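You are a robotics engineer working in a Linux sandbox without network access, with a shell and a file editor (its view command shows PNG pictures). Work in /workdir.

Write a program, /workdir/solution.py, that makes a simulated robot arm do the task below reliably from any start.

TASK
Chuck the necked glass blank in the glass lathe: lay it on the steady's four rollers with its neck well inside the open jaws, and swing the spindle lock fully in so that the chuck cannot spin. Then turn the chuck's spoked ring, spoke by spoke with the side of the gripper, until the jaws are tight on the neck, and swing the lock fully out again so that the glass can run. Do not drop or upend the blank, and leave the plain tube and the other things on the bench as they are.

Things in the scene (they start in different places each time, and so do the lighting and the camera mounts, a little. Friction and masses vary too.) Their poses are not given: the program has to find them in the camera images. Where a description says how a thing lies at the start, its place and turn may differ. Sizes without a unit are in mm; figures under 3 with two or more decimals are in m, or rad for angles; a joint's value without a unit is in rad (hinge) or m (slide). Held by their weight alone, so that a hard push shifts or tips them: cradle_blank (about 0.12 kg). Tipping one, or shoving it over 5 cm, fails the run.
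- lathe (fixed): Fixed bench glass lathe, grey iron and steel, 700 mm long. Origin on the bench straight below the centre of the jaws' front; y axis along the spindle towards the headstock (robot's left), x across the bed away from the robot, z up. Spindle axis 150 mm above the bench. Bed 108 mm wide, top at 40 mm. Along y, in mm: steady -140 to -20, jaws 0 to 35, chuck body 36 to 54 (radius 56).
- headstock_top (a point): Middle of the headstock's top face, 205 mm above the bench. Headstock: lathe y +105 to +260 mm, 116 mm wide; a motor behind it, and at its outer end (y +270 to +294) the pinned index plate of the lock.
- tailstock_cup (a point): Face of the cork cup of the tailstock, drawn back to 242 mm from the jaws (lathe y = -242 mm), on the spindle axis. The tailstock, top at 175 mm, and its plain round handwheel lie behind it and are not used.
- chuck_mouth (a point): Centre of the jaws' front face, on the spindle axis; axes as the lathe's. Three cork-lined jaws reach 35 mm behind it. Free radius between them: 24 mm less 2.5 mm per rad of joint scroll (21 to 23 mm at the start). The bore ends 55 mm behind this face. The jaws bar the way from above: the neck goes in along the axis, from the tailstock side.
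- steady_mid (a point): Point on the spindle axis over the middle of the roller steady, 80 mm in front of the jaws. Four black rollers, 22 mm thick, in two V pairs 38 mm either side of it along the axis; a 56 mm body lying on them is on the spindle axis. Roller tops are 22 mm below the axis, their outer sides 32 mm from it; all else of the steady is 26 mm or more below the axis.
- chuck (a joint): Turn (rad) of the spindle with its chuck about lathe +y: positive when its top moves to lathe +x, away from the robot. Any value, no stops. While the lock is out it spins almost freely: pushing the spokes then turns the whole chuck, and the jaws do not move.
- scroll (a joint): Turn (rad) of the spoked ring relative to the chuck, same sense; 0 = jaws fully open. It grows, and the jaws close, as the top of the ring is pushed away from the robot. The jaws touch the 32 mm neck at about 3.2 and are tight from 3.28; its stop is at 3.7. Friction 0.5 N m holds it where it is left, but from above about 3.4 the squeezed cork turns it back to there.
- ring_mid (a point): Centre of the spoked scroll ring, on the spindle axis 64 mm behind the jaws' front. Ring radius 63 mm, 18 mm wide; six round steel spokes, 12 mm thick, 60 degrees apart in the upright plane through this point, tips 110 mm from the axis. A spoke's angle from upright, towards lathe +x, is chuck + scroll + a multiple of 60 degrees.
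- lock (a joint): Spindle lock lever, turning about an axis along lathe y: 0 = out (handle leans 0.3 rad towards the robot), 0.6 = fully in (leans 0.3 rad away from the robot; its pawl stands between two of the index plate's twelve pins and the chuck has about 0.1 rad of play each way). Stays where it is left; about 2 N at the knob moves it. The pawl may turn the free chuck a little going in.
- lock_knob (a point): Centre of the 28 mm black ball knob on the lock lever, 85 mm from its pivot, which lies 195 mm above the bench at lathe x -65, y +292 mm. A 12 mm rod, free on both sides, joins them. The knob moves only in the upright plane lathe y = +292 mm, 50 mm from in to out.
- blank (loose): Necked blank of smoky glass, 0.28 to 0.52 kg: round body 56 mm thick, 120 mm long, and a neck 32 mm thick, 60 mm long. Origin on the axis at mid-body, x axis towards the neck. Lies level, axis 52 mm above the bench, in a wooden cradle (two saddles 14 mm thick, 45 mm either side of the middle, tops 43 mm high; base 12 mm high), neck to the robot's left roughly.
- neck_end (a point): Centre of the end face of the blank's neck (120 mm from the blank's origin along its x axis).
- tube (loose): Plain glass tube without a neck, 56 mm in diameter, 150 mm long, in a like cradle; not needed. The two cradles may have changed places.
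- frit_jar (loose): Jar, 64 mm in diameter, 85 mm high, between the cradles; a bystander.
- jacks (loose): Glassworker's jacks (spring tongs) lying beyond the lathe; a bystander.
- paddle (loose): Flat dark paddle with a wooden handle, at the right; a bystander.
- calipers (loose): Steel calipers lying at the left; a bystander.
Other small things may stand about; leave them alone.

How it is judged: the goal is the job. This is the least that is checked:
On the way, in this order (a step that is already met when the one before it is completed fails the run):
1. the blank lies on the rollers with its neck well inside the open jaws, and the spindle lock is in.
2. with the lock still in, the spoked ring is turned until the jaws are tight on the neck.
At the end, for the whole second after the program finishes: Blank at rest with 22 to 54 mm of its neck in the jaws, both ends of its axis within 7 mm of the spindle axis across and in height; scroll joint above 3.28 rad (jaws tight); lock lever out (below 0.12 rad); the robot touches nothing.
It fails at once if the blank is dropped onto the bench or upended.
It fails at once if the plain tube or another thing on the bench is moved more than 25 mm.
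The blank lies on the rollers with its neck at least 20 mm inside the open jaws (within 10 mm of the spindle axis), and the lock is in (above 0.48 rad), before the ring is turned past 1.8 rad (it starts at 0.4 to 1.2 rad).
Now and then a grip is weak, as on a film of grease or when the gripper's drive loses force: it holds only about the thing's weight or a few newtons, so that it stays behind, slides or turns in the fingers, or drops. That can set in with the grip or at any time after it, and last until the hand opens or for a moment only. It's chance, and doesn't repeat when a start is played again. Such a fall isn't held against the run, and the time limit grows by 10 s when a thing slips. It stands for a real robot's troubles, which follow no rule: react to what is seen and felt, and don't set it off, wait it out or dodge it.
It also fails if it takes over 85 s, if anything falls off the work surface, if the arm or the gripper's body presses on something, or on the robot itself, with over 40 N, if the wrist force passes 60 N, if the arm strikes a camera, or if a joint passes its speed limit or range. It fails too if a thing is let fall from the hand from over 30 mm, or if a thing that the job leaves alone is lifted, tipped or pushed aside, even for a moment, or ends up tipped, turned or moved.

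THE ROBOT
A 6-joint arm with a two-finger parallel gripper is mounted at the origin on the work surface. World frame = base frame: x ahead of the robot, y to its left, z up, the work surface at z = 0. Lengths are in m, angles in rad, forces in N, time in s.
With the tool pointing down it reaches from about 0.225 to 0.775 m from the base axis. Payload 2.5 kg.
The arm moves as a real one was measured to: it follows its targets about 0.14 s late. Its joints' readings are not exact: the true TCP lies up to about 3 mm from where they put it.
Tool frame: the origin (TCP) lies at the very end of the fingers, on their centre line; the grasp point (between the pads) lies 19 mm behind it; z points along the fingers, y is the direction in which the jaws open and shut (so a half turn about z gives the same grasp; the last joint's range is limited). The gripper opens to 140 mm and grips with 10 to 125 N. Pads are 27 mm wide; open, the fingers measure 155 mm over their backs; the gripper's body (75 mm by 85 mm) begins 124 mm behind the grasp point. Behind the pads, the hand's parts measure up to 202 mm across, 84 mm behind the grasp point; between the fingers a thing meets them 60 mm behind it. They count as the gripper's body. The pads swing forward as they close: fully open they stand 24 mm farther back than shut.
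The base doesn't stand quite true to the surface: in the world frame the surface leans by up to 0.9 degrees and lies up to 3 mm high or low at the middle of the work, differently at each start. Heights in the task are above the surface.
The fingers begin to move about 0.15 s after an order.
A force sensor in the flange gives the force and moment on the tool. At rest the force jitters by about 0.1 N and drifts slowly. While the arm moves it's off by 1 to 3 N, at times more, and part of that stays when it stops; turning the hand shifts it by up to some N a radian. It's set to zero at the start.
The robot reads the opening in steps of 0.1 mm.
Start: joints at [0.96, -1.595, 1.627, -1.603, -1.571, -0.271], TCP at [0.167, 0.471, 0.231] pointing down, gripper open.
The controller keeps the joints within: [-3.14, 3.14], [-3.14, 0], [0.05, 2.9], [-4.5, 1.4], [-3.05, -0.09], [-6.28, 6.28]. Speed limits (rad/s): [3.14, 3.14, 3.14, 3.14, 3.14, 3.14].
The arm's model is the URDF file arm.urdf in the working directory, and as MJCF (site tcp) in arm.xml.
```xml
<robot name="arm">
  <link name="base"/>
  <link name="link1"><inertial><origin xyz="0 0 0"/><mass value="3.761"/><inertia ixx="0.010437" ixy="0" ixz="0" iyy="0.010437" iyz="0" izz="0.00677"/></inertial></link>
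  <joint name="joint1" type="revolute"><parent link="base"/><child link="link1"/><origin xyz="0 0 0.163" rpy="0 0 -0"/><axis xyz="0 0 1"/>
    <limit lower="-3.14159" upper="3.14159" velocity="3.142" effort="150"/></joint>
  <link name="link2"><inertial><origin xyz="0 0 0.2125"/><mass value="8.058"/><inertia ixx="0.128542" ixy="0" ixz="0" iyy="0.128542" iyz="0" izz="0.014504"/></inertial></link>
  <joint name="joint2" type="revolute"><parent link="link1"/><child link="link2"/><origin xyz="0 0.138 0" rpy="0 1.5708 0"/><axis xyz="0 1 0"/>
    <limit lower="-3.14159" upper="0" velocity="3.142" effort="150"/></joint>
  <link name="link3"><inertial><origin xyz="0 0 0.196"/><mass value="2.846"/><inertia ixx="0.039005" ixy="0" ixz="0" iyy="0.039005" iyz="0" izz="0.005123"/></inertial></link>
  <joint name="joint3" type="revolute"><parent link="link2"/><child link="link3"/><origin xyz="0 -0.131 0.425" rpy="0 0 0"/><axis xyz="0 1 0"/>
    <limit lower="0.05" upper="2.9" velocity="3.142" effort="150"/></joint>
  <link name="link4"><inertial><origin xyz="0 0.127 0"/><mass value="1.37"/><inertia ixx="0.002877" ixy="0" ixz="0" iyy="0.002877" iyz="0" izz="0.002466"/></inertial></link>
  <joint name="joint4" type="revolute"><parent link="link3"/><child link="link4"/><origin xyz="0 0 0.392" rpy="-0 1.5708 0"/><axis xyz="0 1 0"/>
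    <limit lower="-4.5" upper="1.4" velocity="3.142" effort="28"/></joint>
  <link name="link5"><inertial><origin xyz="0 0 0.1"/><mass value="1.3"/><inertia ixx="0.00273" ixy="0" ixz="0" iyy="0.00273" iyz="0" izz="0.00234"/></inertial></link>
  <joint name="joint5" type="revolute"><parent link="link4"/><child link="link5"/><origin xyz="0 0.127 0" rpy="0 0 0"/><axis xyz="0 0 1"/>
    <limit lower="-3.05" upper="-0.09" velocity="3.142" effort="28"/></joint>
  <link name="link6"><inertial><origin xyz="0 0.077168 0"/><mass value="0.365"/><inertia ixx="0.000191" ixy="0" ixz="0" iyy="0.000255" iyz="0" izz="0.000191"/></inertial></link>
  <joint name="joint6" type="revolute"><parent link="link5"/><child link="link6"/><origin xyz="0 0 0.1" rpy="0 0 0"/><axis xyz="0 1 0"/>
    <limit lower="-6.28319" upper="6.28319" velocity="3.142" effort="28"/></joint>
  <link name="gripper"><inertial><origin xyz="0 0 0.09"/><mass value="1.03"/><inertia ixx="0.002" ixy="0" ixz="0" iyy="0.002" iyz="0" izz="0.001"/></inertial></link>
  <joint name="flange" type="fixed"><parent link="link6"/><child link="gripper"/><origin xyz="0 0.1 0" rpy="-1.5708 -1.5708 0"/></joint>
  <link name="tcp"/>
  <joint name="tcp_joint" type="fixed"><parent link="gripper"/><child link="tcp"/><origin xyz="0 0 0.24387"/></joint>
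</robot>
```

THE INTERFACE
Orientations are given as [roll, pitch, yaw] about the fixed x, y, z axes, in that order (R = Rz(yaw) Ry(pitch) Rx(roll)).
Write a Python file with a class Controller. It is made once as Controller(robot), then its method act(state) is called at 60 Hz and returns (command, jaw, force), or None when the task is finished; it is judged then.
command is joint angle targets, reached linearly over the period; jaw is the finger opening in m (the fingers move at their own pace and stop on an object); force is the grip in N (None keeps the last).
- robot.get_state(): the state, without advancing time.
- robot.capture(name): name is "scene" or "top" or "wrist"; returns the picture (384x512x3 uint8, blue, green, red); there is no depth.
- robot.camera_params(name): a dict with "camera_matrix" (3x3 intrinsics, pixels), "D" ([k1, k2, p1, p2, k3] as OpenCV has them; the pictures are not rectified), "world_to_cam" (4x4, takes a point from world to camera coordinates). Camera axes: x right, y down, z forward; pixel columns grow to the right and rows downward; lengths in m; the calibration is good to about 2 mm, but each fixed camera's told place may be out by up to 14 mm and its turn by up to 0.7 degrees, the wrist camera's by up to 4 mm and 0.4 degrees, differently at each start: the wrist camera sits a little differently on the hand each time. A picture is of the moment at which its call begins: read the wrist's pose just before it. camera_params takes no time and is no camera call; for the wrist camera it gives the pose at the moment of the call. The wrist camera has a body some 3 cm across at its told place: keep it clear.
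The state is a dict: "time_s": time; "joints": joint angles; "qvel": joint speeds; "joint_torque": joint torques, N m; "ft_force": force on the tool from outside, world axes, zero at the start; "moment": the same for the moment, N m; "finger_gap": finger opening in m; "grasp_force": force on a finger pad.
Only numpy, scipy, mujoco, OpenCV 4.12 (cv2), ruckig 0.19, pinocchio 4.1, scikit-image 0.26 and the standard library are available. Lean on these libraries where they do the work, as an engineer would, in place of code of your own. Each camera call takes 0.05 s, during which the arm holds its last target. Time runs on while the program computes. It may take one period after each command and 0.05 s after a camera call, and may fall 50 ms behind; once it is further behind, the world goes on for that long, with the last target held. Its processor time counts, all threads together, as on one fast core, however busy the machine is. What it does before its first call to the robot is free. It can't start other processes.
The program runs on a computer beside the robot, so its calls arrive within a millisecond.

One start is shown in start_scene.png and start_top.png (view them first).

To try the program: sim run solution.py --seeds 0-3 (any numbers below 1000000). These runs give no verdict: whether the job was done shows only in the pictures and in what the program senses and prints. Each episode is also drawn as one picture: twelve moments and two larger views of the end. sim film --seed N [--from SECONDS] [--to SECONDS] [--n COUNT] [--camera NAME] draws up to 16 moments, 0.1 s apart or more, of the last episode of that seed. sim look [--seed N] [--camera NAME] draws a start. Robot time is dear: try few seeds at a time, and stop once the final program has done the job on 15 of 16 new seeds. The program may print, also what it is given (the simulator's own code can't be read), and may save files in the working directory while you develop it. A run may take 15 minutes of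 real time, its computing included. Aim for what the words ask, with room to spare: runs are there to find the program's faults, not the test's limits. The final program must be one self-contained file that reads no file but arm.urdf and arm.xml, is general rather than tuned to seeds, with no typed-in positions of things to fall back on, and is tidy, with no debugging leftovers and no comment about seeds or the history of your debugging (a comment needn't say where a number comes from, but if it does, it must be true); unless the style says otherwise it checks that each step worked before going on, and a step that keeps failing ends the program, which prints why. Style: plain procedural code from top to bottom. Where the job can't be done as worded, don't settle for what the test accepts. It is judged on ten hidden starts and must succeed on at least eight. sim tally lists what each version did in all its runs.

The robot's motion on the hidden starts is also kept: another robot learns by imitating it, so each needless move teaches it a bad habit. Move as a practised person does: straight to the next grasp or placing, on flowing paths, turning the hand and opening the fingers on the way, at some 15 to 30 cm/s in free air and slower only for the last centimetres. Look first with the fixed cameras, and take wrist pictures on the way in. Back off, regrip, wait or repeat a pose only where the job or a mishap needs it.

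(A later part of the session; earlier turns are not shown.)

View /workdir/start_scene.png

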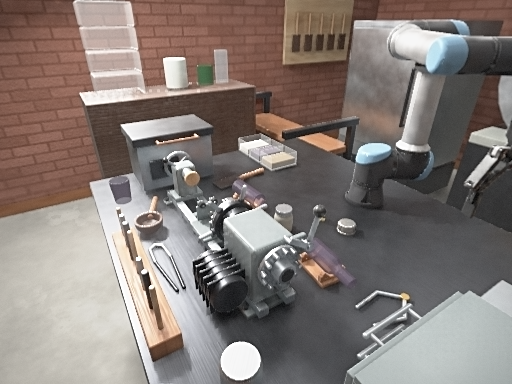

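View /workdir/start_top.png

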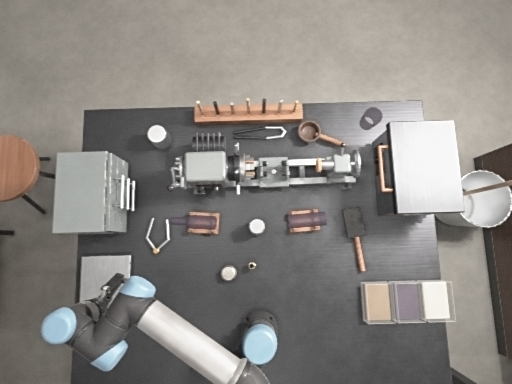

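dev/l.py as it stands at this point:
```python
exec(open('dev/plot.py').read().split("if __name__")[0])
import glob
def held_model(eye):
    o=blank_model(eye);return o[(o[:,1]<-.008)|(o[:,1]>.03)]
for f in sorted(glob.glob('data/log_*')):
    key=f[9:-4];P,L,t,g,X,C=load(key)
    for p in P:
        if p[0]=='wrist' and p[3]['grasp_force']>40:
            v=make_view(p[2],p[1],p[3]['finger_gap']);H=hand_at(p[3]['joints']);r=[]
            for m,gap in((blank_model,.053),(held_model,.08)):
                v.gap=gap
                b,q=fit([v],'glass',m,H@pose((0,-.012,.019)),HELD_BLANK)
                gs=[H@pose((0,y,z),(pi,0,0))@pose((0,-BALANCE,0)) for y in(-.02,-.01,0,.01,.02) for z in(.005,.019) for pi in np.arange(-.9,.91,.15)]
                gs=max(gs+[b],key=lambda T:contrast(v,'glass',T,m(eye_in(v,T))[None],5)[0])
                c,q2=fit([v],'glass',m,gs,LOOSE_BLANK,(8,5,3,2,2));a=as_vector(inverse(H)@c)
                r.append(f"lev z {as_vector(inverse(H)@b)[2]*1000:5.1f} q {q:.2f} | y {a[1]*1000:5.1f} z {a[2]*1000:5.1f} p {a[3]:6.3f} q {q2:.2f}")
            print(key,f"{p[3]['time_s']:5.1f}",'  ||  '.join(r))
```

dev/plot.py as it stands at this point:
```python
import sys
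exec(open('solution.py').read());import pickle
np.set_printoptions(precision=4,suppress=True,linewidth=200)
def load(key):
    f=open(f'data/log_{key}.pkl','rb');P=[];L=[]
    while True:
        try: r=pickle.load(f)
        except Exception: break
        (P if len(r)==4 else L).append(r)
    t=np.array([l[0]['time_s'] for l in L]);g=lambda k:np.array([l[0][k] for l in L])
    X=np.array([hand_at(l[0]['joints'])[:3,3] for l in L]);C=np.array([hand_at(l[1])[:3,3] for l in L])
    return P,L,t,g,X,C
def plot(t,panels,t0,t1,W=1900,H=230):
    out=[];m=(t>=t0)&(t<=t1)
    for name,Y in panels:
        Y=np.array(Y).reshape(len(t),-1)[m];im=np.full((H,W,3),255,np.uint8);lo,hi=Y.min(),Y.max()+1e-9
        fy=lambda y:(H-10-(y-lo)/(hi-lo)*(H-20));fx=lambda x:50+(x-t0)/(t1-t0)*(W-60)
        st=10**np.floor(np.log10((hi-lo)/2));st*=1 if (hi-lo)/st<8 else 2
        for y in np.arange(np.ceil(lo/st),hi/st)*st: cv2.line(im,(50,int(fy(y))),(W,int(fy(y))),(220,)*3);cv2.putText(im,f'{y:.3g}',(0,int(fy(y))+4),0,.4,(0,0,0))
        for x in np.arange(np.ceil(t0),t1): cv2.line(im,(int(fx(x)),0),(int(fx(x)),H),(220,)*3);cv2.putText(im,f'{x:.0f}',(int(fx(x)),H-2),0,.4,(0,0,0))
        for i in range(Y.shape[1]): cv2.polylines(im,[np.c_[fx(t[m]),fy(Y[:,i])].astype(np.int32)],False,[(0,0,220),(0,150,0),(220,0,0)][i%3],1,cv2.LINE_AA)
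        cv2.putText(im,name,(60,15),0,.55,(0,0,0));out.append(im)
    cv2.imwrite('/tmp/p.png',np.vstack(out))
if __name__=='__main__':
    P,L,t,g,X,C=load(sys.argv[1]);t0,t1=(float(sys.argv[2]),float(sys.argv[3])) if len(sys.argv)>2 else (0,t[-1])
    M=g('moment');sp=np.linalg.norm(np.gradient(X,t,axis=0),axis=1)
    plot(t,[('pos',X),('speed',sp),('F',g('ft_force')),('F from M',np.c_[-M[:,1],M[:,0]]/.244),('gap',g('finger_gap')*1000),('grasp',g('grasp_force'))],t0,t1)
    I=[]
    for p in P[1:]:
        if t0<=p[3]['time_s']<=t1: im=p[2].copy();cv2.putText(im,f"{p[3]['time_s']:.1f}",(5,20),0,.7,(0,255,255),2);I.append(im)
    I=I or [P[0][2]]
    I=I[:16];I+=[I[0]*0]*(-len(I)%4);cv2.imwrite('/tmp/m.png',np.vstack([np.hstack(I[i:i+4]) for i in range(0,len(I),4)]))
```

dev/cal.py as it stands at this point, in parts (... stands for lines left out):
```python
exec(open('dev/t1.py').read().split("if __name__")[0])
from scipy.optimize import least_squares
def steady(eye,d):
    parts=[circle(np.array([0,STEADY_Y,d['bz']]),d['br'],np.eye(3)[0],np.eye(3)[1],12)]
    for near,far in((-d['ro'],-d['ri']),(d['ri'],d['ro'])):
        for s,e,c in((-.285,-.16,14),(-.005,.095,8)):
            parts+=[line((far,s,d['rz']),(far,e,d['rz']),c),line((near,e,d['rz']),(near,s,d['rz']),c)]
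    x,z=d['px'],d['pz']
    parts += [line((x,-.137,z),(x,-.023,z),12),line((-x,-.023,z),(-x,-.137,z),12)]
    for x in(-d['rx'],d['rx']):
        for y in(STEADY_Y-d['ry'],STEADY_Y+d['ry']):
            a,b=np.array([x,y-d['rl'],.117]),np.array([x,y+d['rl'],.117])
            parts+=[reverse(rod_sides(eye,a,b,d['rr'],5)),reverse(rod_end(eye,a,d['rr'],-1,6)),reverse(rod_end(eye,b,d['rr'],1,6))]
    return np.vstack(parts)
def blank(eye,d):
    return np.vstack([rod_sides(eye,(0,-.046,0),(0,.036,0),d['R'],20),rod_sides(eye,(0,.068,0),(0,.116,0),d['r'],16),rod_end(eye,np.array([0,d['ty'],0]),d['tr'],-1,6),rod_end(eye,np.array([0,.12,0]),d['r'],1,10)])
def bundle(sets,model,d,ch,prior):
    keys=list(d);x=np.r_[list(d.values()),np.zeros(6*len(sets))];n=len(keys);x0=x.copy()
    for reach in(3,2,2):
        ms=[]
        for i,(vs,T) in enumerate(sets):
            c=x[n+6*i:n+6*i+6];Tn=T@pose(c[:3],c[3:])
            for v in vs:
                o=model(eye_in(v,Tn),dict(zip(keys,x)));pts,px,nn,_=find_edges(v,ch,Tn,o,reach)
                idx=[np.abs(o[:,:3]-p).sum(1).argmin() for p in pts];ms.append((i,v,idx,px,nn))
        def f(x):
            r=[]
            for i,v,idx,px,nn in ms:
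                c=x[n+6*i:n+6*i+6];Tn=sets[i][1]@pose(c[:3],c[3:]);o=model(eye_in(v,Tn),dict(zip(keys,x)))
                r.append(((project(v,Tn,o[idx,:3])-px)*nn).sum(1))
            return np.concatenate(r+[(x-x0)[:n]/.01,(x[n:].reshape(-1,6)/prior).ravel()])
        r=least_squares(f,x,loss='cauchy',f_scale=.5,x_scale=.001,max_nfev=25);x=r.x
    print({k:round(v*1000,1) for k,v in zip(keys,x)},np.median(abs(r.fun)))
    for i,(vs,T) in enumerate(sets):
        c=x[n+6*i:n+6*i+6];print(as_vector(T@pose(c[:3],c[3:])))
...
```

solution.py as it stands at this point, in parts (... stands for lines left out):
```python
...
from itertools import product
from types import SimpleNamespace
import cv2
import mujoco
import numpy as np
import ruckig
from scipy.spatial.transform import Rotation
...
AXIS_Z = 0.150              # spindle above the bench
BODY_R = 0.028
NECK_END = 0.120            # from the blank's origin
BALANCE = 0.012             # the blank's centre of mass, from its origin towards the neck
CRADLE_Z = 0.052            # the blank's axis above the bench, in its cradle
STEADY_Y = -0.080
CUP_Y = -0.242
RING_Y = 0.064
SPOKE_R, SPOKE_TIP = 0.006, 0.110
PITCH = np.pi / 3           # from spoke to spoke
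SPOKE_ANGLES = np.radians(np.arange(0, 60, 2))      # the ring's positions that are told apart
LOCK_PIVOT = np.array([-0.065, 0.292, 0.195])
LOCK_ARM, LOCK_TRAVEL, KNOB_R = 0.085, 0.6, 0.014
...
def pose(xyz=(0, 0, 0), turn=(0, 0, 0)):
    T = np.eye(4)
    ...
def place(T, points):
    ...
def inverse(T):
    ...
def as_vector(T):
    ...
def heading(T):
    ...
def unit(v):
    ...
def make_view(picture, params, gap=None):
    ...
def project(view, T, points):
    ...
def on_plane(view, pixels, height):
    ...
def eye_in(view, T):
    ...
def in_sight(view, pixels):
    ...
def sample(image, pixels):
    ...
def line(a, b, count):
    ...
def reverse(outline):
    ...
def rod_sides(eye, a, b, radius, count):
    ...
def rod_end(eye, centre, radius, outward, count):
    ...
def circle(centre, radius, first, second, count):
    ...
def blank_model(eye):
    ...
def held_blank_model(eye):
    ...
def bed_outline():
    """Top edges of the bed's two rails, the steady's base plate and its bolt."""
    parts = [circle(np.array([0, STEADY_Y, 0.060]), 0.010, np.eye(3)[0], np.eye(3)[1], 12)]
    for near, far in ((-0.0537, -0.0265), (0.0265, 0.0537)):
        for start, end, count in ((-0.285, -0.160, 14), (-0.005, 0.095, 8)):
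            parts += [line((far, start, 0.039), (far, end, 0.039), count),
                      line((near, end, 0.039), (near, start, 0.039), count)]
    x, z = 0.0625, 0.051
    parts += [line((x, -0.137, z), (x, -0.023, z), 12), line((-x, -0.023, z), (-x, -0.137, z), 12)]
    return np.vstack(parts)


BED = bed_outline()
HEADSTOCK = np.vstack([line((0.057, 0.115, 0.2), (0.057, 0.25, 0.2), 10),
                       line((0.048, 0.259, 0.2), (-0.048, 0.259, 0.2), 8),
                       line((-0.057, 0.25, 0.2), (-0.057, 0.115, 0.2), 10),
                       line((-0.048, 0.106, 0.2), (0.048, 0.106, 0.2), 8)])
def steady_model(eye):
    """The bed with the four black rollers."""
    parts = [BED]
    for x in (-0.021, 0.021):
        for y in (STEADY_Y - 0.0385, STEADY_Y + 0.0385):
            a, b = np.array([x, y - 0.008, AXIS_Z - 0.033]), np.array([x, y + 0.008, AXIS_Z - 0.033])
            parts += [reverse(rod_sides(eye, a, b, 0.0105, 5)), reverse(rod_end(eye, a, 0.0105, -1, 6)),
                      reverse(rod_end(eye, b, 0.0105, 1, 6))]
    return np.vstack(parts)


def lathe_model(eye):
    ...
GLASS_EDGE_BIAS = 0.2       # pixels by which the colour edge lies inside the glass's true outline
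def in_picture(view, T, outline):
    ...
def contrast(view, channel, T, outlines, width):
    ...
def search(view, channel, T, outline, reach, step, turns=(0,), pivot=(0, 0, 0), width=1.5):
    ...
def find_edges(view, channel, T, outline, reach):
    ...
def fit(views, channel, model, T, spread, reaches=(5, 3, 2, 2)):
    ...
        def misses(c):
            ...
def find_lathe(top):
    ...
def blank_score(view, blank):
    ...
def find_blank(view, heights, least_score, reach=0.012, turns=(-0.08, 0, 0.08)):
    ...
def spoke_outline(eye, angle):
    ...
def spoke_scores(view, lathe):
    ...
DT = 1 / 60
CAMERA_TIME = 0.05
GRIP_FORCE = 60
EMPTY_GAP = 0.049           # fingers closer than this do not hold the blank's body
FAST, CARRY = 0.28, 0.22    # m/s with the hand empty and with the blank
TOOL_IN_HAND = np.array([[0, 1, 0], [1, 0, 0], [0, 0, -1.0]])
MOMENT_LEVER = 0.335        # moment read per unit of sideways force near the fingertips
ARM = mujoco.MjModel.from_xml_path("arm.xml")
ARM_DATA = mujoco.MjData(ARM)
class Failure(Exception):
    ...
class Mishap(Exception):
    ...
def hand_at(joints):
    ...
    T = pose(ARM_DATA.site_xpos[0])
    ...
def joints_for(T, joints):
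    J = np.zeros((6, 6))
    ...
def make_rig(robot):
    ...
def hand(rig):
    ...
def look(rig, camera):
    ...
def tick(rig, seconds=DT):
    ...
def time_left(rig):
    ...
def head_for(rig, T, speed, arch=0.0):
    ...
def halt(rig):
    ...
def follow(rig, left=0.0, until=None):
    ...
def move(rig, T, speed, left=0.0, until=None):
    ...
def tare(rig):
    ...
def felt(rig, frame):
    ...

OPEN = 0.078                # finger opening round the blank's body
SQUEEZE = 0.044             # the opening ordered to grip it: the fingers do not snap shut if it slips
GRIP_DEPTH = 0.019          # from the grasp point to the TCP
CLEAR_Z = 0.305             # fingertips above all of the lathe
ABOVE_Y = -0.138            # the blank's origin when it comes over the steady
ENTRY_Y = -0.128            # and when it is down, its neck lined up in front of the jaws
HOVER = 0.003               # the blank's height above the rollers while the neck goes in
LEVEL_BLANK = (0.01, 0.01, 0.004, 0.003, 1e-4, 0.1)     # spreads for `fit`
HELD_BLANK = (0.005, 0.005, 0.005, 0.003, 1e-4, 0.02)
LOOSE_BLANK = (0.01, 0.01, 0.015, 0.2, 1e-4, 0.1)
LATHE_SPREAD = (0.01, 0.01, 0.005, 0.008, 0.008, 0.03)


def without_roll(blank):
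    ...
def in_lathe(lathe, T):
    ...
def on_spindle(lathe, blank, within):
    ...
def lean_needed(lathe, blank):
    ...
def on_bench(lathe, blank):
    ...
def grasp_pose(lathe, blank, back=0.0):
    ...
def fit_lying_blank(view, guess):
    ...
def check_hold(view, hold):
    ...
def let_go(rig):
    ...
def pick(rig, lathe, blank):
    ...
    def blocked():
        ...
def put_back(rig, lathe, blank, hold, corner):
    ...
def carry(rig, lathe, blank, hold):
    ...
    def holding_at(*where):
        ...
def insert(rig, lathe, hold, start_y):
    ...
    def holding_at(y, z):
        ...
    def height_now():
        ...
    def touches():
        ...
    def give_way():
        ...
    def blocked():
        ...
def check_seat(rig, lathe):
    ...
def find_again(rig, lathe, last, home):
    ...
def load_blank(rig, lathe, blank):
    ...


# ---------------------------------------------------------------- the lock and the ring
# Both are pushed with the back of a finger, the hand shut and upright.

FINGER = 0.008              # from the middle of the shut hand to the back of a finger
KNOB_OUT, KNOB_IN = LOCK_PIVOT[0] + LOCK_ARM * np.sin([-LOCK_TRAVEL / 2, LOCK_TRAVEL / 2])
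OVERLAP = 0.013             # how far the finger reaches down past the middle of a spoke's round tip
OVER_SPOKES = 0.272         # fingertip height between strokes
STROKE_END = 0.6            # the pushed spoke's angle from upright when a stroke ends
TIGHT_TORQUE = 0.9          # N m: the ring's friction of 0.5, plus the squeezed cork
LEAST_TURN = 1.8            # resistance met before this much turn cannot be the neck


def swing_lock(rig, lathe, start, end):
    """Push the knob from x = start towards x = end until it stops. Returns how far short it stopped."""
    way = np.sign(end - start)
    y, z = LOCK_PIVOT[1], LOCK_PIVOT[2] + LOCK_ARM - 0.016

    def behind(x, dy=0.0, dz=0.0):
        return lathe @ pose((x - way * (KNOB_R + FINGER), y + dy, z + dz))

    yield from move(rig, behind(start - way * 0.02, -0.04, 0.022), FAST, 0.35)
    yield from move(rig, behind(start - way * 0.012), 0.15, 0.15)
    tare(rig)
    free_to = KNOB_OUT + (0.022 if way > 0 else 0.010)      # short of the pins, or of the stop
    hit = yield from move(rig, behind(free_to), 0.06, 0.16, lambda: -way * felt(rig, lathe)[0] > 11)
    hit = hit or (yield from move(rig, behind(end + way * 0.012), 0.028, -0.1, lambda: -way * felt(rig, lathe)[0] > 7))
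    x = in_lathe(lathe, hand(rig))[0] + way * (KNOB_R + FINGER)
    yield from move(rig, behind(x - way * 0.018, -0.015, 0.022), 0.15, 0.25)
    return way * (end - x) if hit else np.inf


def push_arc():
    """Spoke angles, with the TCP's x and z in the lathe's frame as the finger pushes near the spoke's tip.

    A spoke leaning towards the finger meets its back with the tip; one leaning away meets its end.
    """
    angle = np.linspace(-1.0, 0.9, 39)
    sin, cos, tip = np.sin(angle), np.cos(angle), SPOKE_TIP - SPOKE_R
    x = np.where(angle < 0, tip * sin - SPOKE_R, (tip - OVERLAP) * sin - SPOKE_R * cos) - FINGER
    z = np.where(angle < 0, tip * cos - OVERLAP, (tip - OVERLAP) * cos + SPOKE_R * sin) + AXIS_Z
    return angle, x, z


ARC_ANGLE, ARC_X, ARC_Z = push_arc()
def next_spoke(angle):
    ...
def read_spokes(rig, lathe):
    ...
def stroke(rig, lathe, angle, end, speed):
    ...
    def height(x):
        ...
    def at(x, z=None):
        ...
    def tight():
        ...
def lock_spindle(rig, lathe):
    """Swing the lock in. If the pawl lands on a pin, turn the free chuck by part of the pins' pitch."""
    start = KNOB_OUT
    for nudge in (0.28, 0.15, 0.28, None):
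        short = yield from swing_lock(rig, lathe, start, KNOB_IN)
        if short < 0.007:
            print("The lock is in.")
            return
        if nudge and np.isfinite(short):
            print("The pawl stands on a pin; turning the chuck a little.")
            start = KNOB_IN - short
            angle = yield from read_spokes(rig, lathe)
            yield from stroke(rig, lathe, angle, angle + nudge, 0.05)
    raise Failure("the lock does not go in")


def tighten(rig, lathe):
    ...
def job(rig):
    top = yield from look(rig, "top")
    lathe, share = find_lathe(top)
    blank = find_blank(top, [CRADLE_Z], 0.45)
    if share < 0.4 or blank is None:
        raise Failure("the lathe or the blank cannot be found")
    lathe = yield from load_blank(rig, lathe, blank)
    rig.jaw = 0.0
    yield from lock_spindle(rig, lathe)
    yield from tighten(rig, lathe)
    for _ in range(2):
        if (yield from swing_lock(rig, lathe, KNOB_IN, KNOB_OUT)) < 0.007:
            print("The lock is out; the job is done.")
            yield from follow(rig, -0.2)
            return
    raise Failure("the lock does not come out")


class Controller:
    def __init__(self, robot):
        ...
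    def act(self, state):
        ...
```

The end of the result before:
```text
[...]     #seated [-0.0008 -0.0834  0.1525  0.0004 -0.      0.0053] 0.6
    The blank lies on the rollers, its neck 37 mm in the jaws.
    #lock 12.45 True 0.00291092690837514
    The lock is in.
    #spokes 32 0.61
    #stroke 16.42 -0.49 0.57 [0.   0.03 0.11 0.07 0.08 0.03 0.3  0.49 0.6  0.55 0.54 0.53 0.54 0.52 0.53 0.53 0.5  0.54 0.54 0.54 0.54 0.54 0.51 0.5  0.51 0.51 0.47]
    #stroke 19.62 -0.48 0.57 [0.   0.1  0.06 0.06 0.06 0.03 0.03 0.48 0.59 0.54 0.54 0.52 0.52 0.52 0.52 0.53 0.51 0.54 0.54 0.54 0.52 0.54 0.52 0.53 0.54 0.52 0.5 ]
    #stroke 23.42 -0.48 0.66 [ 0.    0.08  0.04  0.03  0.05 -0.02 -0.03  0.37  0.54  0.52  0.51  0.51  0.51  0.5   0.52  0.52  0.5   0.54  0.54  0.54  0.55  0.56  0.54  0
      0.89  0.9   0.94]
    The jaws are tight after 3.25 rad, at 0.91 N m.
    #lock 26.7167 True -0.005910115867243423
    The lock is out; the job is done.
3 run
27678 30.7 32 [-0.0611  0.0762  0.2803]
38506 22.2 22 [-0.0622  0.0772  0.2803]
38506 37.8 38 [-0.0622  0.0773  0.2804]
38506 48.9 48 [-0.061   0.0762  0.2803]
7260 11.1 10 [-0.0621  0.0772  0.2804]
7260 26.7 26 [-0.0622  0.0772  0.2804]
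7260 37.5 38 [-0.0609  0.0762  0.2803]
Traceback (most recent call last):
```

```bash
cd /workdir; cat > dev/l.py <<'E'
exec(open('dev/plot.py').read().split("if __name__")[0])
out=[]
for key,ts in((7260,(15.28,20.73)),(38506,(15.67,20.72))):
    la=np.load(f'data/lathe_{key}.npy');P,L,t,g,X,C=load(key);Xl=place(inverse(la),X);fx=-g('moment')[:,1]/.335
    for te in ts:
        m=(t>te-.65)&(t<te+.15);print(key,te);print(np.round(np.degrees(np.interp(Xl[m,0],ARC_X,ARC_ANGLE))[::2],1));print(np.round(fx[m][::2]-fx[m][0],1))
    for p in P:
        if p[0]=='wrist' and p[3]['finger_gap']<.002: out.append(cv2.resize(p[2][165:275,235:405],None,fx=3.6,fy=3.6,interpolation=cv2.INTER_CUBIC))
cv2.imwrite('/tmp/m.png',np.vstack([np.hstack(out[:3]),np.hstack(out[3:])]))
E
python3 dev/l.py; sim film --seed 204 --from 11.6 --to 12.3 --n 4 --camera wrist; sim film --seed 204 --from 17.3 --to 17.9 --n 4 --camera wrist;  sim film --seed 204 --from 22.6 --to 23.6 --n 4 --camera wrist
```

View /tmp/m.png

```text
7260 15.28
[ 5.7  6.6  7.6  8.6  9.6 10.6 11.7 12.6 13.7 14.8 15.8 16.9 17.9 18.8 20.  21.1 22.1 23.1 24.  24.7 25.2 25.5 25.6 25.7]
[ 0.   0.   0.  -0.   0.   0.  -1.5 -1.1  0.1  0.1  0.1  0.1 -3.4 -3.   0.1 -1.3 -1.3  0.   0.2  0.1  0.2  0.2  0.3  0.2]
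7260 20.73
[-41.9 -41.3 -40.5 -39.7 -38.8 -37.9 -37.  -36.1 -35.1 -34.2 -33.3 -32.5 -31.6 -30.6 -29.8 -28.9 -28.1 -27.3 -26.7 -26.3 -25.9 -25.8 -25.7 -25.6]
[ 0.   0.1  0.   0.   0.1  0.   0.   0.   0.  -0.  -0.  -0.8  0.   0.1 -0.3 -0.4 -0.2 -0.4 -0.   0.2  0.1 -0.2 -0.1  0.1]
38506 15.67
[-38.8 -37.8 -36.9 -36.  -35.  -34.1 -33.2 -32.3 -31.4 -30.7 -29.8 -28.9 -28.  -27.2 -26.3 -25.4 -24.6 -23.9 -23.3 -22.8 -22.5 -22.3 -22.2 -22.2]
[ 0.   0.  -1.4  0.1 -0.  -0.2 -0.3 -0.3 -1.4 -2.4 -2.6 -2.2 -2.3 -2.3 -2.4 -2.  -1.  -0.5 -0.2  0.2  0.1 -0.3 -0.1  0. ]
38506 20.72
[-29.3 -29.  -28.5 -27.9 -27.2 -26.3 -25.4 -24.5 -23.6 -22.7 -21.8 -21.  -20.  -19.1 -18.2 -17.3 -16.4 -15.6 -14.9 -14.4 -14.1 -13.8 -13.7 -13.6]
[ 0.  -0.1 -0.1  0.   0.   0.1  0.1  0.1  0.   0.1 -1.9 -0.   0.1  0.2 -0.2 -0.4  0.1 -0.1  0.1  0.3  0.2 -0.1 -0.1  0.1]
picture: /workdir/pics/part_3_204.png
picture: /workdir/pics/part_4_204.png
picture: /workdir/pics/part_5_204.png
```

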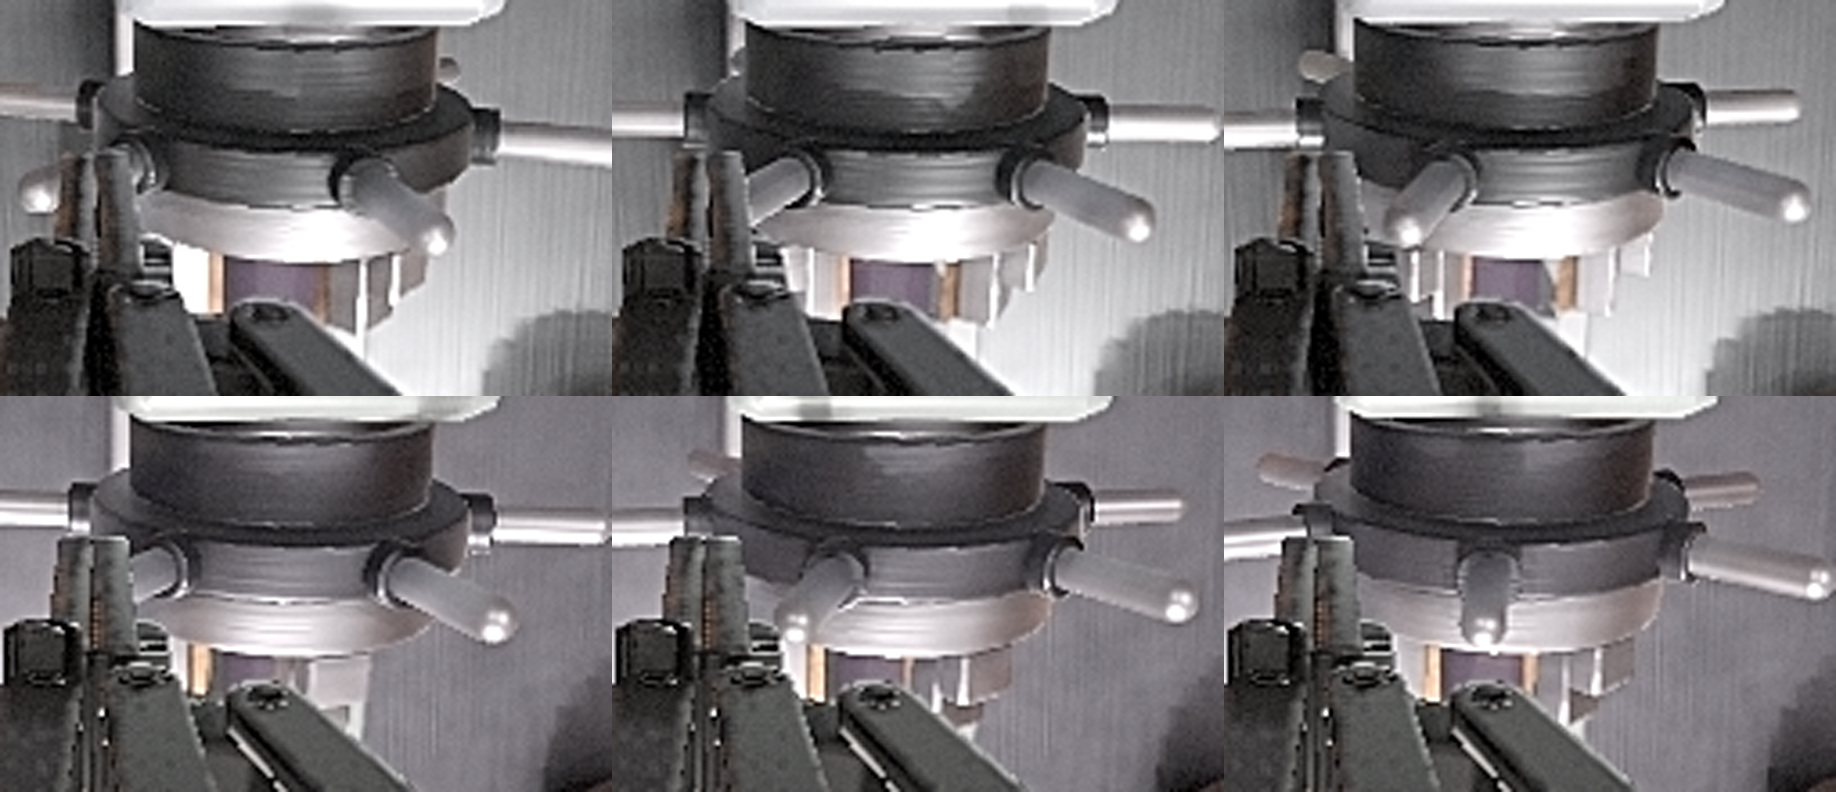

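```bash
cd /workdir; cat > dev/cal3.py <<'E'
exec(open('dev/plot.py').read().split("if __name__")[0])
from scipy.optimize import least_squares
src=open('dev/cal.py').read();exec(src[src.index('def steady'):src.index('def blank')]);exec(src[src.index('def bundle'):src.index('S=[];B')].replace("    for i,(vs,T) in enumerate(sets):\n        c=x[n+6*i:n+6*i+6];print(as_vector(T@pose(c[:3],c[3:])))","    return dict(zip(keys,x))"))
R=[]
for key in (35065,22858,5540,35172,6328,52077,16940,12426,7260,38506,27678):
    P,L,t,g,X,C=load(key);top=make_view(P[0][2],P[0][1]);la,_=find_lathe(top);V=[];h=pose((0,-BALANCE,GRIP_DEPTH))
    idx=[i for i,p in enumerate(P) if p[3]['grasp_force']>40]
    for i in idx+[idx[-1]+1]:
        p=P[i];v=make_view(p[2],p[1],p[3]['finger_gap']);v.hand=hand_at(p[3]['joints']);V.append(v)
    for v in V[:2]:h=check_hold(v,h)
    la,_=search(V[0],'grey',la,steady_model(eye_in(V[0],la))[::2],.035,.003,width=2.5);la,_=fit(V[:1],'grey',steady_model,la,LATHE_SPREAD)
    j=np.flatnonzero(g('grasp_force')>40)[-1];F=g('ft_force');k=j-25+F[j-25:j,2].argmax();fz=F[k,2]-np.median(F[j-90:j-50,2])
    b=hand_at(L[k][0]['joints'])@h;b[2,3]+=fz/25000;R.append((key,V,la,b))
def ev(name,model,n,spread=LATHE_SPREAD):
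    E=np.array([in_lathe(fit(V[:n],'grey',model,la,spread)[0],b) for _,V,la,b in R])*1000-[0,0,150]
    print(name,n,'x',np.round(E[:,0],1),'\n      z',np.round(E[:,2],1),round(E[:,2].mean(),2),round(E[:,2].std(),2))
for n in(2,3): ev('now',steady_model,n)
d=bundle([(V,fit(V,'grey',steady_model,la,LATHE_SPREAD)[0]) for _,V,la,b in R],steady,dict(bz=.06,br=.01,ro=.0537,ri=.0265,rz=.039,px=.0625,pz=.051,rx=.021,ry=.0385,rl=.008,rr=.0105),'grey',[.01]*3+[.05]*3)
for n in(2,3): ev('cal',lambda e:steady(e,d),n)
E
time python3 dev/cal3.py
```

```text
now 2 x [ 0.1 -0.3 -0.1 -0.3 -0.2 -0.6 -0.2 -0.1  0.1 -0.2 -0.4] 
      z [ 1.1  2.4  1.6  2.4  0.3  3.2  1.6  2.3  0.6 -0.8  4.7] 1.78 1.42
now 3 x [ 1.6  0.1  0.1 -0.2 -0.3  0.1 -0.1  0.1 -0.1  0.   0.1] 
      z [-2.2  1.6  1.1  1.7  0.7  1.2  1.4  1.9  1.4 -1.   3.5] 1.03 1.44
{'bz': np.float64(59.8), 'br': np.float64(9.8), 'ro': np.float64(52.4), 'ri': np.float64(27.2), 'rz': np.float64(39.8), 'px': np.float64(62.4), 'pz': np.float64(49.9), 'rx': np.float64(20.7), 'ry': np.float64(38.7), 'rl': np.float64(7.7), 'rr': np.float64(10.4)} 0.35483387348156226
cal 2 x [ 1.2  0.3 -0.   0.1 -0.   0.1  0.4  0.1  0.2  0.1  0.1] 
      z [-0.5  1.   1.2  1.5  0.3  1.3  0.2  1.5  1.2 -1.2  3.6] 0.92 1.18
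cal 3 x [2.  0.4 0.2 0.3 0.1 0.5 0.4 0.2 0.2 0.1 0.4] 
      z [-3.2  0.7  0.5  0.7 -0.1 -0.   0.1  1.5  1.1 -1.3  2.8] 0.25 1.46

real	2m12.784s
user	2m26.035s
sys	0m0.428s
```

```bash
cd /workdir; python3 - <<'E'
s=open('solution.py').read()
def r(a,b):
    global s
    assert a in s,a
    s=s.replace(a,b)
r("((-0.0537, -0.0265), (0.0265, 0.0537))","((-0.0524, -0.0272), (0.0272, 0.0524))");r(", 0.039)",", 0.04)");r("0.0625, 0.051","0.0624, 0.05")
r("for x in (-0.021, 0.021):","for x in (-0.0207, 0.0207):");r("0.0385","0.0387");r("y - 0.008, AXIS_Z","y - 0.0077, AXIS_Z");r("y + 0.008, AXIS_Z","y + 0.0077, AXIS_Z");r("0.0105,","0.0104,")
r("HOVER = 0.003 ","HOVER = 0.0035")
a=s.index("    yield from move(rig, behind(start - way * 0.02, -0.04");b=s.index("def push_arc")
s=s[:a]+'''    def push(x, speed, left, limit):
        return (yield from move(rig, behind(x), speed, left, lambda: -way * felt(rig, lathe)[0] > limit))

    def knob():
        return in_lathe(lathe, hand(rig))[0] + way * (KNOB_R + FINGER)

    yield from move(rig, behind(start - way * 0.02, -0.04, 0.022), FAST, 0.35)
    yield from move(rig, behind(start - way * 0.012), 0.15, 0.15)
    tare(rig)
    free_to = KNOB_OUT + (0.022 if way > 0 else 0.010)      # short of the pins, or of the stop
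    beyond = end + way * 0.012
    stopped = (yield from push(free_to, 0.06, 0.16, 11)) or (yield from push(beyond, 0.028, -0.1, 7))
    for _ in range(2):      # a knock of the pawl that merely sets the chuck turning is no stop: press on
        if stopped and way * (end - knob()) > LOCK_SLACK:
            yield from follow(rig, -0.12)
            stopped = yield from push(beyond, 0.02, -0.1, 13)
    x = knob()
    yield from move(rig, behind(x - way * 0.018, -0.015, 0.022), 0.15, 0.25)
    return way * (end - x) if stopped else np.inf


'''+s[b:]
r("    for _ in range(2):      # a knock of the pawl that merely sets the chuck turning is no stop: press on\n        if stopped and way * (end - knob()) > LOCK_SLACK:\n            yield from follow(rig, -0.12)\n            stopped = yield from push(beyond, 0.02, -0.1, 13)\n",
"    if stopped and way * (end - knob()) > LOCK_SLACK:\n        # The pawl may only have knocked a pin and set the chuck turning, so press on before giving up.\n        yield from follow(rig, -0.12)\n        stopped = yield from push(beyond, 0.02, -0.1, 13)\n")
r("short < 0.007","short < LOCK_SLACK");r("KNOB_OUT)) < 0.007","KNOB_OUT)) < LOCK_SLACK")
r("OVERLAP = 0.013 ","LOCK_SLACK = 0.007          # a stop felt this near the end of the knob's travel is that end\nOVERLAP = 0.013 ")
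open('solution.py','w').write(s)
E
grep -n "HOVER =" solution.py; awk 'length>120{print FILENAME": "FNR}' solution.py; sim run solution.py --seeds 0,204,205,207 | grep -v drawn
```

```text
495:HOVER = 0.0035              # the blank's height above the rollers while the neck goes in
seed 0: ran (35.57 s, 0.12 s of it while the program computed)
  peaks (forces smoothed over 0.04 s; joint_speed as a share of its limit): {'wrist_N': 19.25, 'joint_speed': 0.3}
  printed:
    The blank lies on the rollers, its neck 39 mm in the jaws.
    The pawl stands on a pin; turning the chuck a little.
    The lock is in.
    The jaws are tight after 2.69 rad, at 0.91 N m.
    The lock is out; the job is done.
seed 204: ran (30.9 s, 0.13 s of it while the program computed)
  peaks (forces smoothed over 0.04 s; joint_speed as a share of its limit): {'wrist_N': 20.1, 'joint_speed': 0.34}
  printed:
    The blank lies on the rollers, its neck 38 mm in the jaws.
    The lock is in.
    The jaws are tight after 3.18 rad, at 0.92 N m.
    The lock is out; the job is done.
seed 205: ran (28.54 s, 0.12 s of it while the program computed)
  peaks (forces smoothed over 0.04 s; joint_speed as a share of its limit): {'wrist_N': 19.29, 'joint_speed': 0.3}
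  printed:
    The blank lies on the rollers, its neck 41 mm in the jaws.
    The lock is in.
    The jaws are tight after 2.47 rad, at 0.92 N m.
    The lock is out; the job is done.
seed 207: ran (30.48 s, 0.15 s of it while the program computed)
  peaks (forces smoothed over 0.04 s; joint_speed as a share of its limit): {'wrist_N': 16.82, 'joint_speed': 0.22}
  printed:
    The blank lies on the rollers, its neck 39 mm in the jaws.
    The lock is in.
    The jaws are tight after 3.28 rad, at 0.90 N m.
    The lock is out; the job is done.
4 run
```

```bash
cd /workdir; md5sum solution.py; sim run solution.py --seeds 300-315 > /tmp/final.txt; grep -v -e drawn -e printed -e "lock is in" /tmp/final.txt | sed 's/(forces smoothed.*limit)//' ; ls pics | grep _3[01][0-9]
```

```text
61e1d758539dd8d6a16e5274160040b2  solution.py
seed 300: ran (30.75 s, 0.15 s of it while the program computed)
  peaks : {'wrist_N': 17.43, 'joint_speed': 0.3}
    The blank lies on the rollers, its neck 38 mm in the jaws.
    The jaws are tight after 3.39 rad, at 0.92 N m.
    The lock is out; the job is done.
seed 301: ran (31.12 s, 0.15 s of it while the program computed)
  peaks : {'wrist_N': 19.0, 'joint_speed': 0.23}
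    The blank lies on the rollers, its neck 39 mm in the jaws.
    The jaws are tight after 3.04 rad, at 0.91 N m.
    The lock is out; the job is done.
seed 302: ran (29.17 s, 0.16 s of it while the program computed)
  peaks : {'wrist_N': 15.96, 'joint_speed': 0.34}
    The blank lies on the rollers, its neck 38 mm in the jaws.
    The jaws are tight after 2.68 rad, at 0.90 N m.
    The lock is out; the job is done.
seed 303: ran (31.55 s, 0.12 s of it while the program computed)
  peaks : {'wrist_N': 17.84, 'joint_speed': 0.31}
    The blank lies on the rollers, its neck 39 mm in the jaws.
    The jaws are tight after 3.46 rad, at 0.91 N m.
    The lock is out; the job is done.
seed 304: ran (31.14 s, 0.19 s of it while the program computed)
  peaks : {'wrist_N': 16.31, 'joint_speed': 0.33}
    The blank lies on the rollers, its neck 37 mm in the jaws.
    The jaws are tight after 3.01 rad, at 0.92 N m.
    The lock is out; the job is done.
seed 305: ran (28.81 s, 0.16 s of it while the program computed)
  peaks : {'wrist_N': 16.85, 'joint_speed': 0.37}
    The blank lies on the rollers, its neck 38 mm in the jaws.
    The jaws are tight after 3.02 rad, at 0.90 N m.
    The lock is out; the job is done.
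seed 306: ran (28.91 s, 0.12 s of it while the program computed)
  peaks : {'wrist_N': 16.93, 'joint_speed': 0.25}
    The blank lies on the rollers, its neck 38 mm in the jaws.
    The jaws are tight after 3.17 rad, at 0.92 N m.
    The lock is out; the job is done.
seed 307: ran (35.7 s, 0.1 s of it while the program computed)
  peaks : {'wrist_N': 20.23, 'joint_speed': 0.37}
    The blank lies on the rollers, its neck 38 mm in the jaws.
    The pawl stands on a pin; turning the chuck a little.
    The jaws are tight after 2.87 rad, at 0.92 N m.
    The lock is out; the job is done.
seed 308: ran (35.21 s, 0.11 s of it while the program computed)
  peaks : {'wrist_N': 20.04, 'joint_speed': 0.35}
    The blank lies on the rollers, its neck 39 mm in the jaws.
    The pawl stands on a pin; turning the chuck a little.
    The jaws are tight after 3.00 rad, at 0.90 N m.
    The lock is out; the job is done.
seed 309: ran (28.64 s, 0.14 s of it while the program computed)
  peaks : {'wrist_N': 18.75, 'joint_speed': 0.32}
    The blank lies on the rollers, its neck 38 mm in the jaws.
    The jaws are tight after 3.08 rad, at 0.92 N m.
    The lock is out; the job is done.
seed 310: ran (30.73 s, 0.17 s of it while the program computed)
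  peaks : {'wrist_N': 15.48, 'joint_speed': 0.34}
    The blank lies on the rollers, its neck 38 mm in the jaws.
    The jaws are tight after 2.88 rad, at 0.90 N m.
    The lock is out; the job is done.
seed 311: ran (31.84 s, 0.16 s of it while the program computed)
  peaks : {'wrist_N': 18.97, 'joint_speed': 0.31}
    The blank lies on the rollers, its neck 38 mm in the jaws.
    The jaws are tight after 3.11 rad, at 0.92 N m.
    The lock is out; the job is done.
seed 312: ran (29.82 s, 0.08 s of it while the program computed)
  peaks : {'wrist_N': 16.83, 'joint_speed': 0.26}
    The blank lies on the rollers, its neck 39 mm in the jaws.
    The jaws are tight after 2.74 rad, at 0.91 N m.
    The lock is out; the job is done.
seed 313: ran (36.62 s, 0.12 s of it while the program computed)
  peaks : {'wrist_N': 20.04, 'joint_speed': 0.27}
    The blank lies on the rollers, its neck 39 mm in the jaws.
    The pawl stands on a pin; turning the chuck a little.
    The jaws are tight after 3.30 rad, at 0.91 N m.
    The lock is out; the job is done.
seed 314: ran (29.64 s, 0.09 s of it while the program computed)
  peaks : {'wrist_N': 17.48, 'joint_speed': 0.33}
    The neck did not go in; backing off and feeling for the rollers.
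    The blank lies on the rollers, its neck 39 mm in the jaws.
    The jaws are tight after 2.42 rad, at 0.91 N m.
    The lock is out; the job is done.
seed 315: ran (27.89 s, 0.21 s of it while the program computed)
  peaks : {'wrist_N': 17.45, 'joint_speed': 0.34}
    The blank lies on the rollers, its neck 39 mm in the jaws.
    The jaws are tight after 2.56 rad, at 0.90 N m.
    The lock is out; the job is done.
16 run
film_71_300.png
film_71_301.png
film_71_302.png
film_71_303.png
film_71_304.png
film_71_305.png
film_71_306.png
film_71_307.png
film_71_308.png
film_71_309.png
film_71_310.png
film_71_311.png
film_71_312.png
film_71_313.png
film_71_314.png
film_71_315.png
```

```bash
cd /workdir; python3 -c "
import cv2,numpy as np
o=[]
for s in range(300,316):
    im=cv2.imread(f'pics/film_71_{s}.png');a=cv2.resize(im[820:980,190:440],(330,212));b=cv2.resize(im[820:1000,770:1090],(377,212),interpolation=cv2.INTER_CUBIC)
    t=np.hstack([a,b]);cv2.putText(t,str(s),(4,18),0,.6,(0,255,255),2);o.append(t)
o+=[o[0]*0]*2
cv2.imwrite('/tmp/m.png',np.vstack([np.hstack(o[i:i+3]) for i in range(0,18,3)]))"; sim film --seed 314 --from 5.5 --to 10 --n 12 --camera wrist; sim tally | tail -30
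```

View /tmp/m.png

```text
picture: /workdir/pics/part_6_314.png
versions 1-1: 2 runs
version 2, dev/survey.py: 2 runs, on seeds 0-1; peak wrist force 2 N, highest fall 0 mm, largest shift of a thing to be left alone 0 mm
version 3, dev/logged.py: 1 runs, on seeds 0; peak wrist force 46 N, highest fall 0 mm, largest shift of a thing to be left alone 2 mm
version 4, dev/logged.py: 3 runs, on seeds 0-2; peak wrist force 61 N, highest fall 0 mm, largest shift of a thing to be left alone 3 mm
version 5, dev/logged.py: 4 runs, on seeds 2-3,7-8; peak wrist force 70 N, highest fall 0 mm, largest shift of a thing to be left alone 3 mm
version 6, dev/logged.py: 6 runs, on seeds 2,12-13,15,25,28; peak wrist force 27 N, highest fall 0 mm, largest shift of a thing to be left alone 4 mm
version 7, dev/faulty.py: 5 runs, on seeds 2,12,15,25,28; peak wrist force 75 N, highest fall 32 mm, largest shift of a thing to be left alone 92 mm
version 8, dev/faulty.py: 6 runs, on seeds 1-2,12-13,15,28; peak wrist force 61 N, highest fall 75 mm, largest shift of a thing to be left alone 40 mm
version 9, dev/faulty.py: 3 runs, on seeds 2,12,28; peak wrist force 18 N, highest fall 40 mm, largest shift of a thing to be left alone 14 mm
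version 10, dev/logged.py: 8 runs, on seeds 100-107; peak wrist force 19 N, highest fall 0 mm, largest shift of a thing to be left alone 5 mm
version 11, solution.py: 8 runs, on seeds 200-207; peak wrist force 21 N, highest fall 0 mm, largest shift of a thing to be left alone 2 mm
version 12, dev/logged.py: 3 runs, on seeds 204-205,207; peak wrist force 18 N, highest fall 0 mm, largest shift of a thing to be left alone 2 mm
version 13, solution.py as it stands: 20 runs, on seeds 0,204-205,207,300-315; peak wrist force 20 N, highest fall 0 mm, largest shift of a thing to be left alone 6 mm
```

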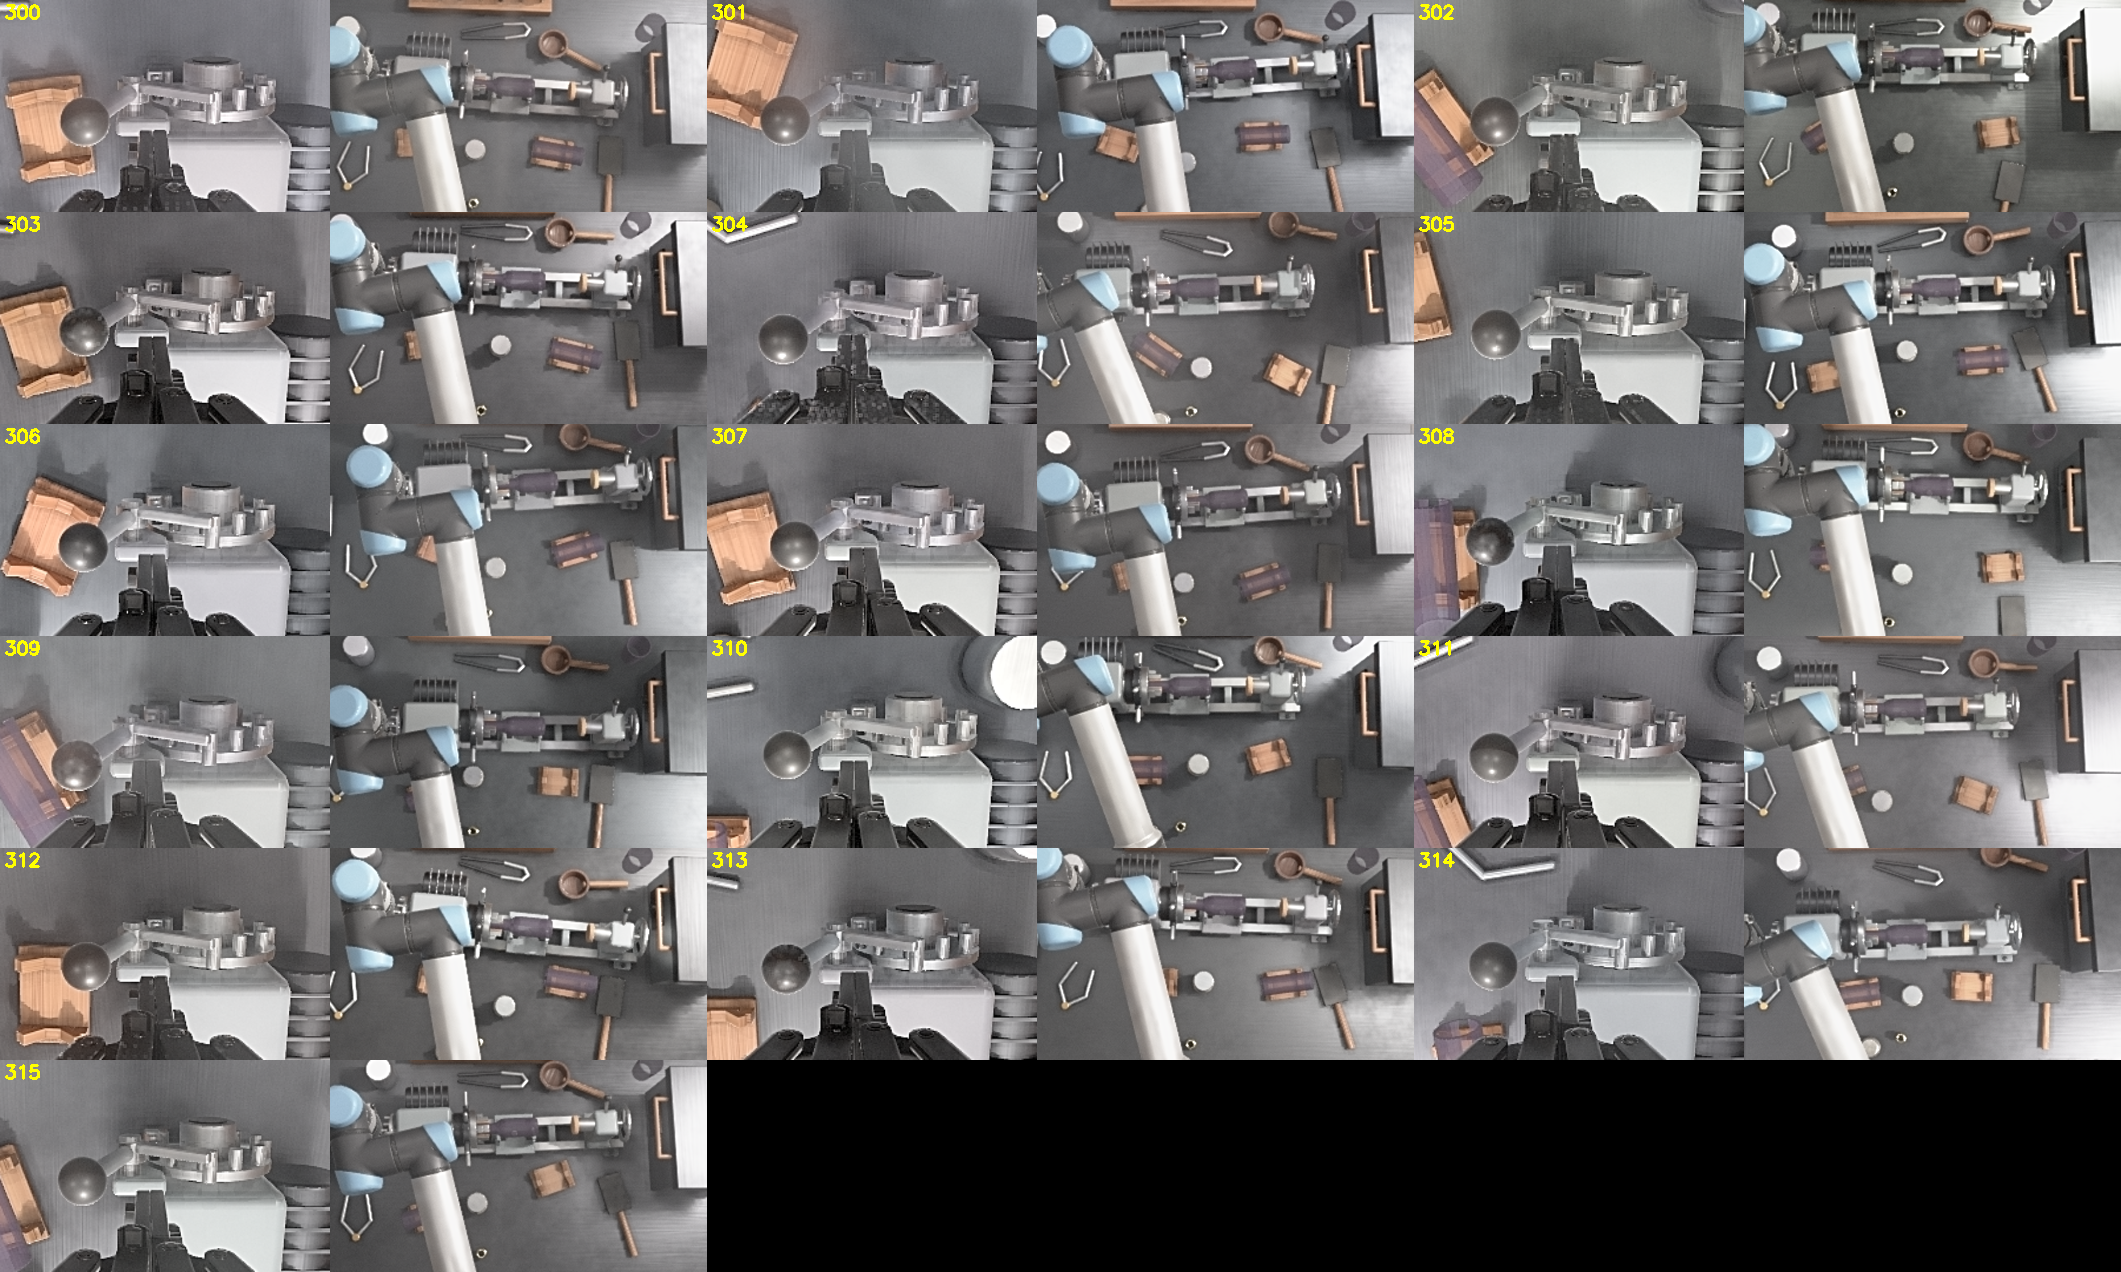

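View /workdir/pics/part_6_314.png

```bash
cd /workdir; md5sum solution.py; grep -n -i -e seed -e debug -e "open(" -e "'#" solution.py; grep -n "from_xml_path\|^import\|^from" solution.py
```

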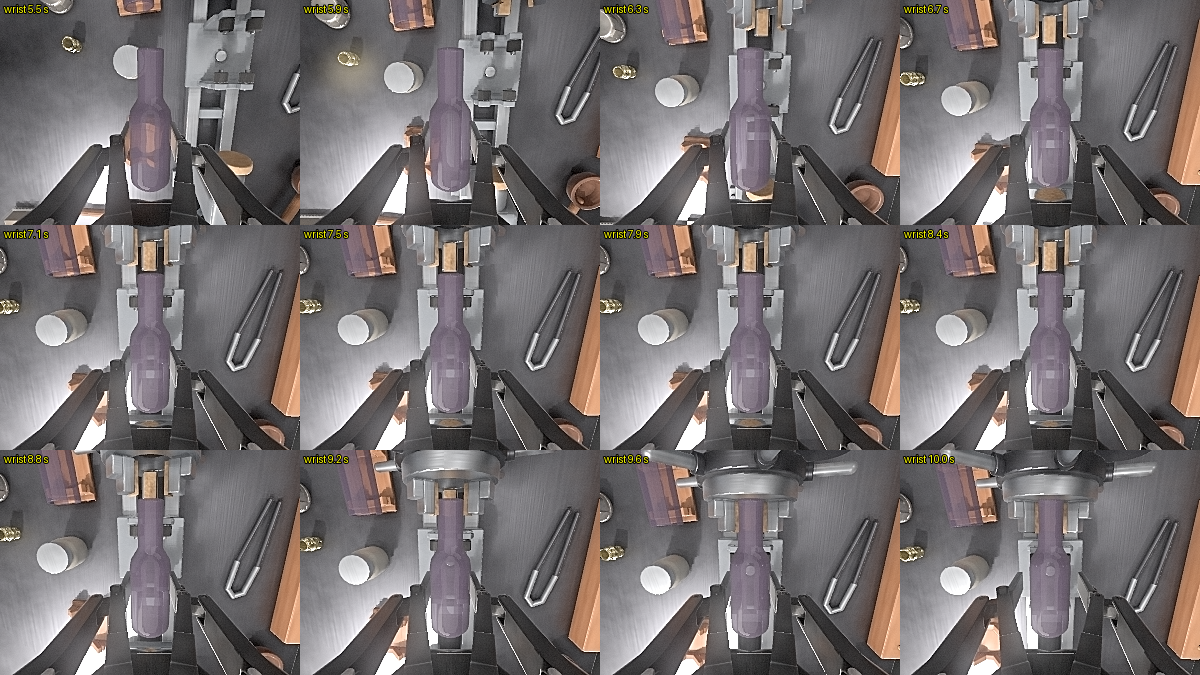

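```text
61e1d758539dd8d6a16e5274160040b2  solution.py
7:from itertools import product
8:from types import SimpleNamespace
10:import cv2
11:import mujoco
12:import numpy as np
13:import ruckig
14:from scipy.spatial.transform import Rotation
360:ARM = mujoco.MjModel.from_xml_path("arm.xml")
```

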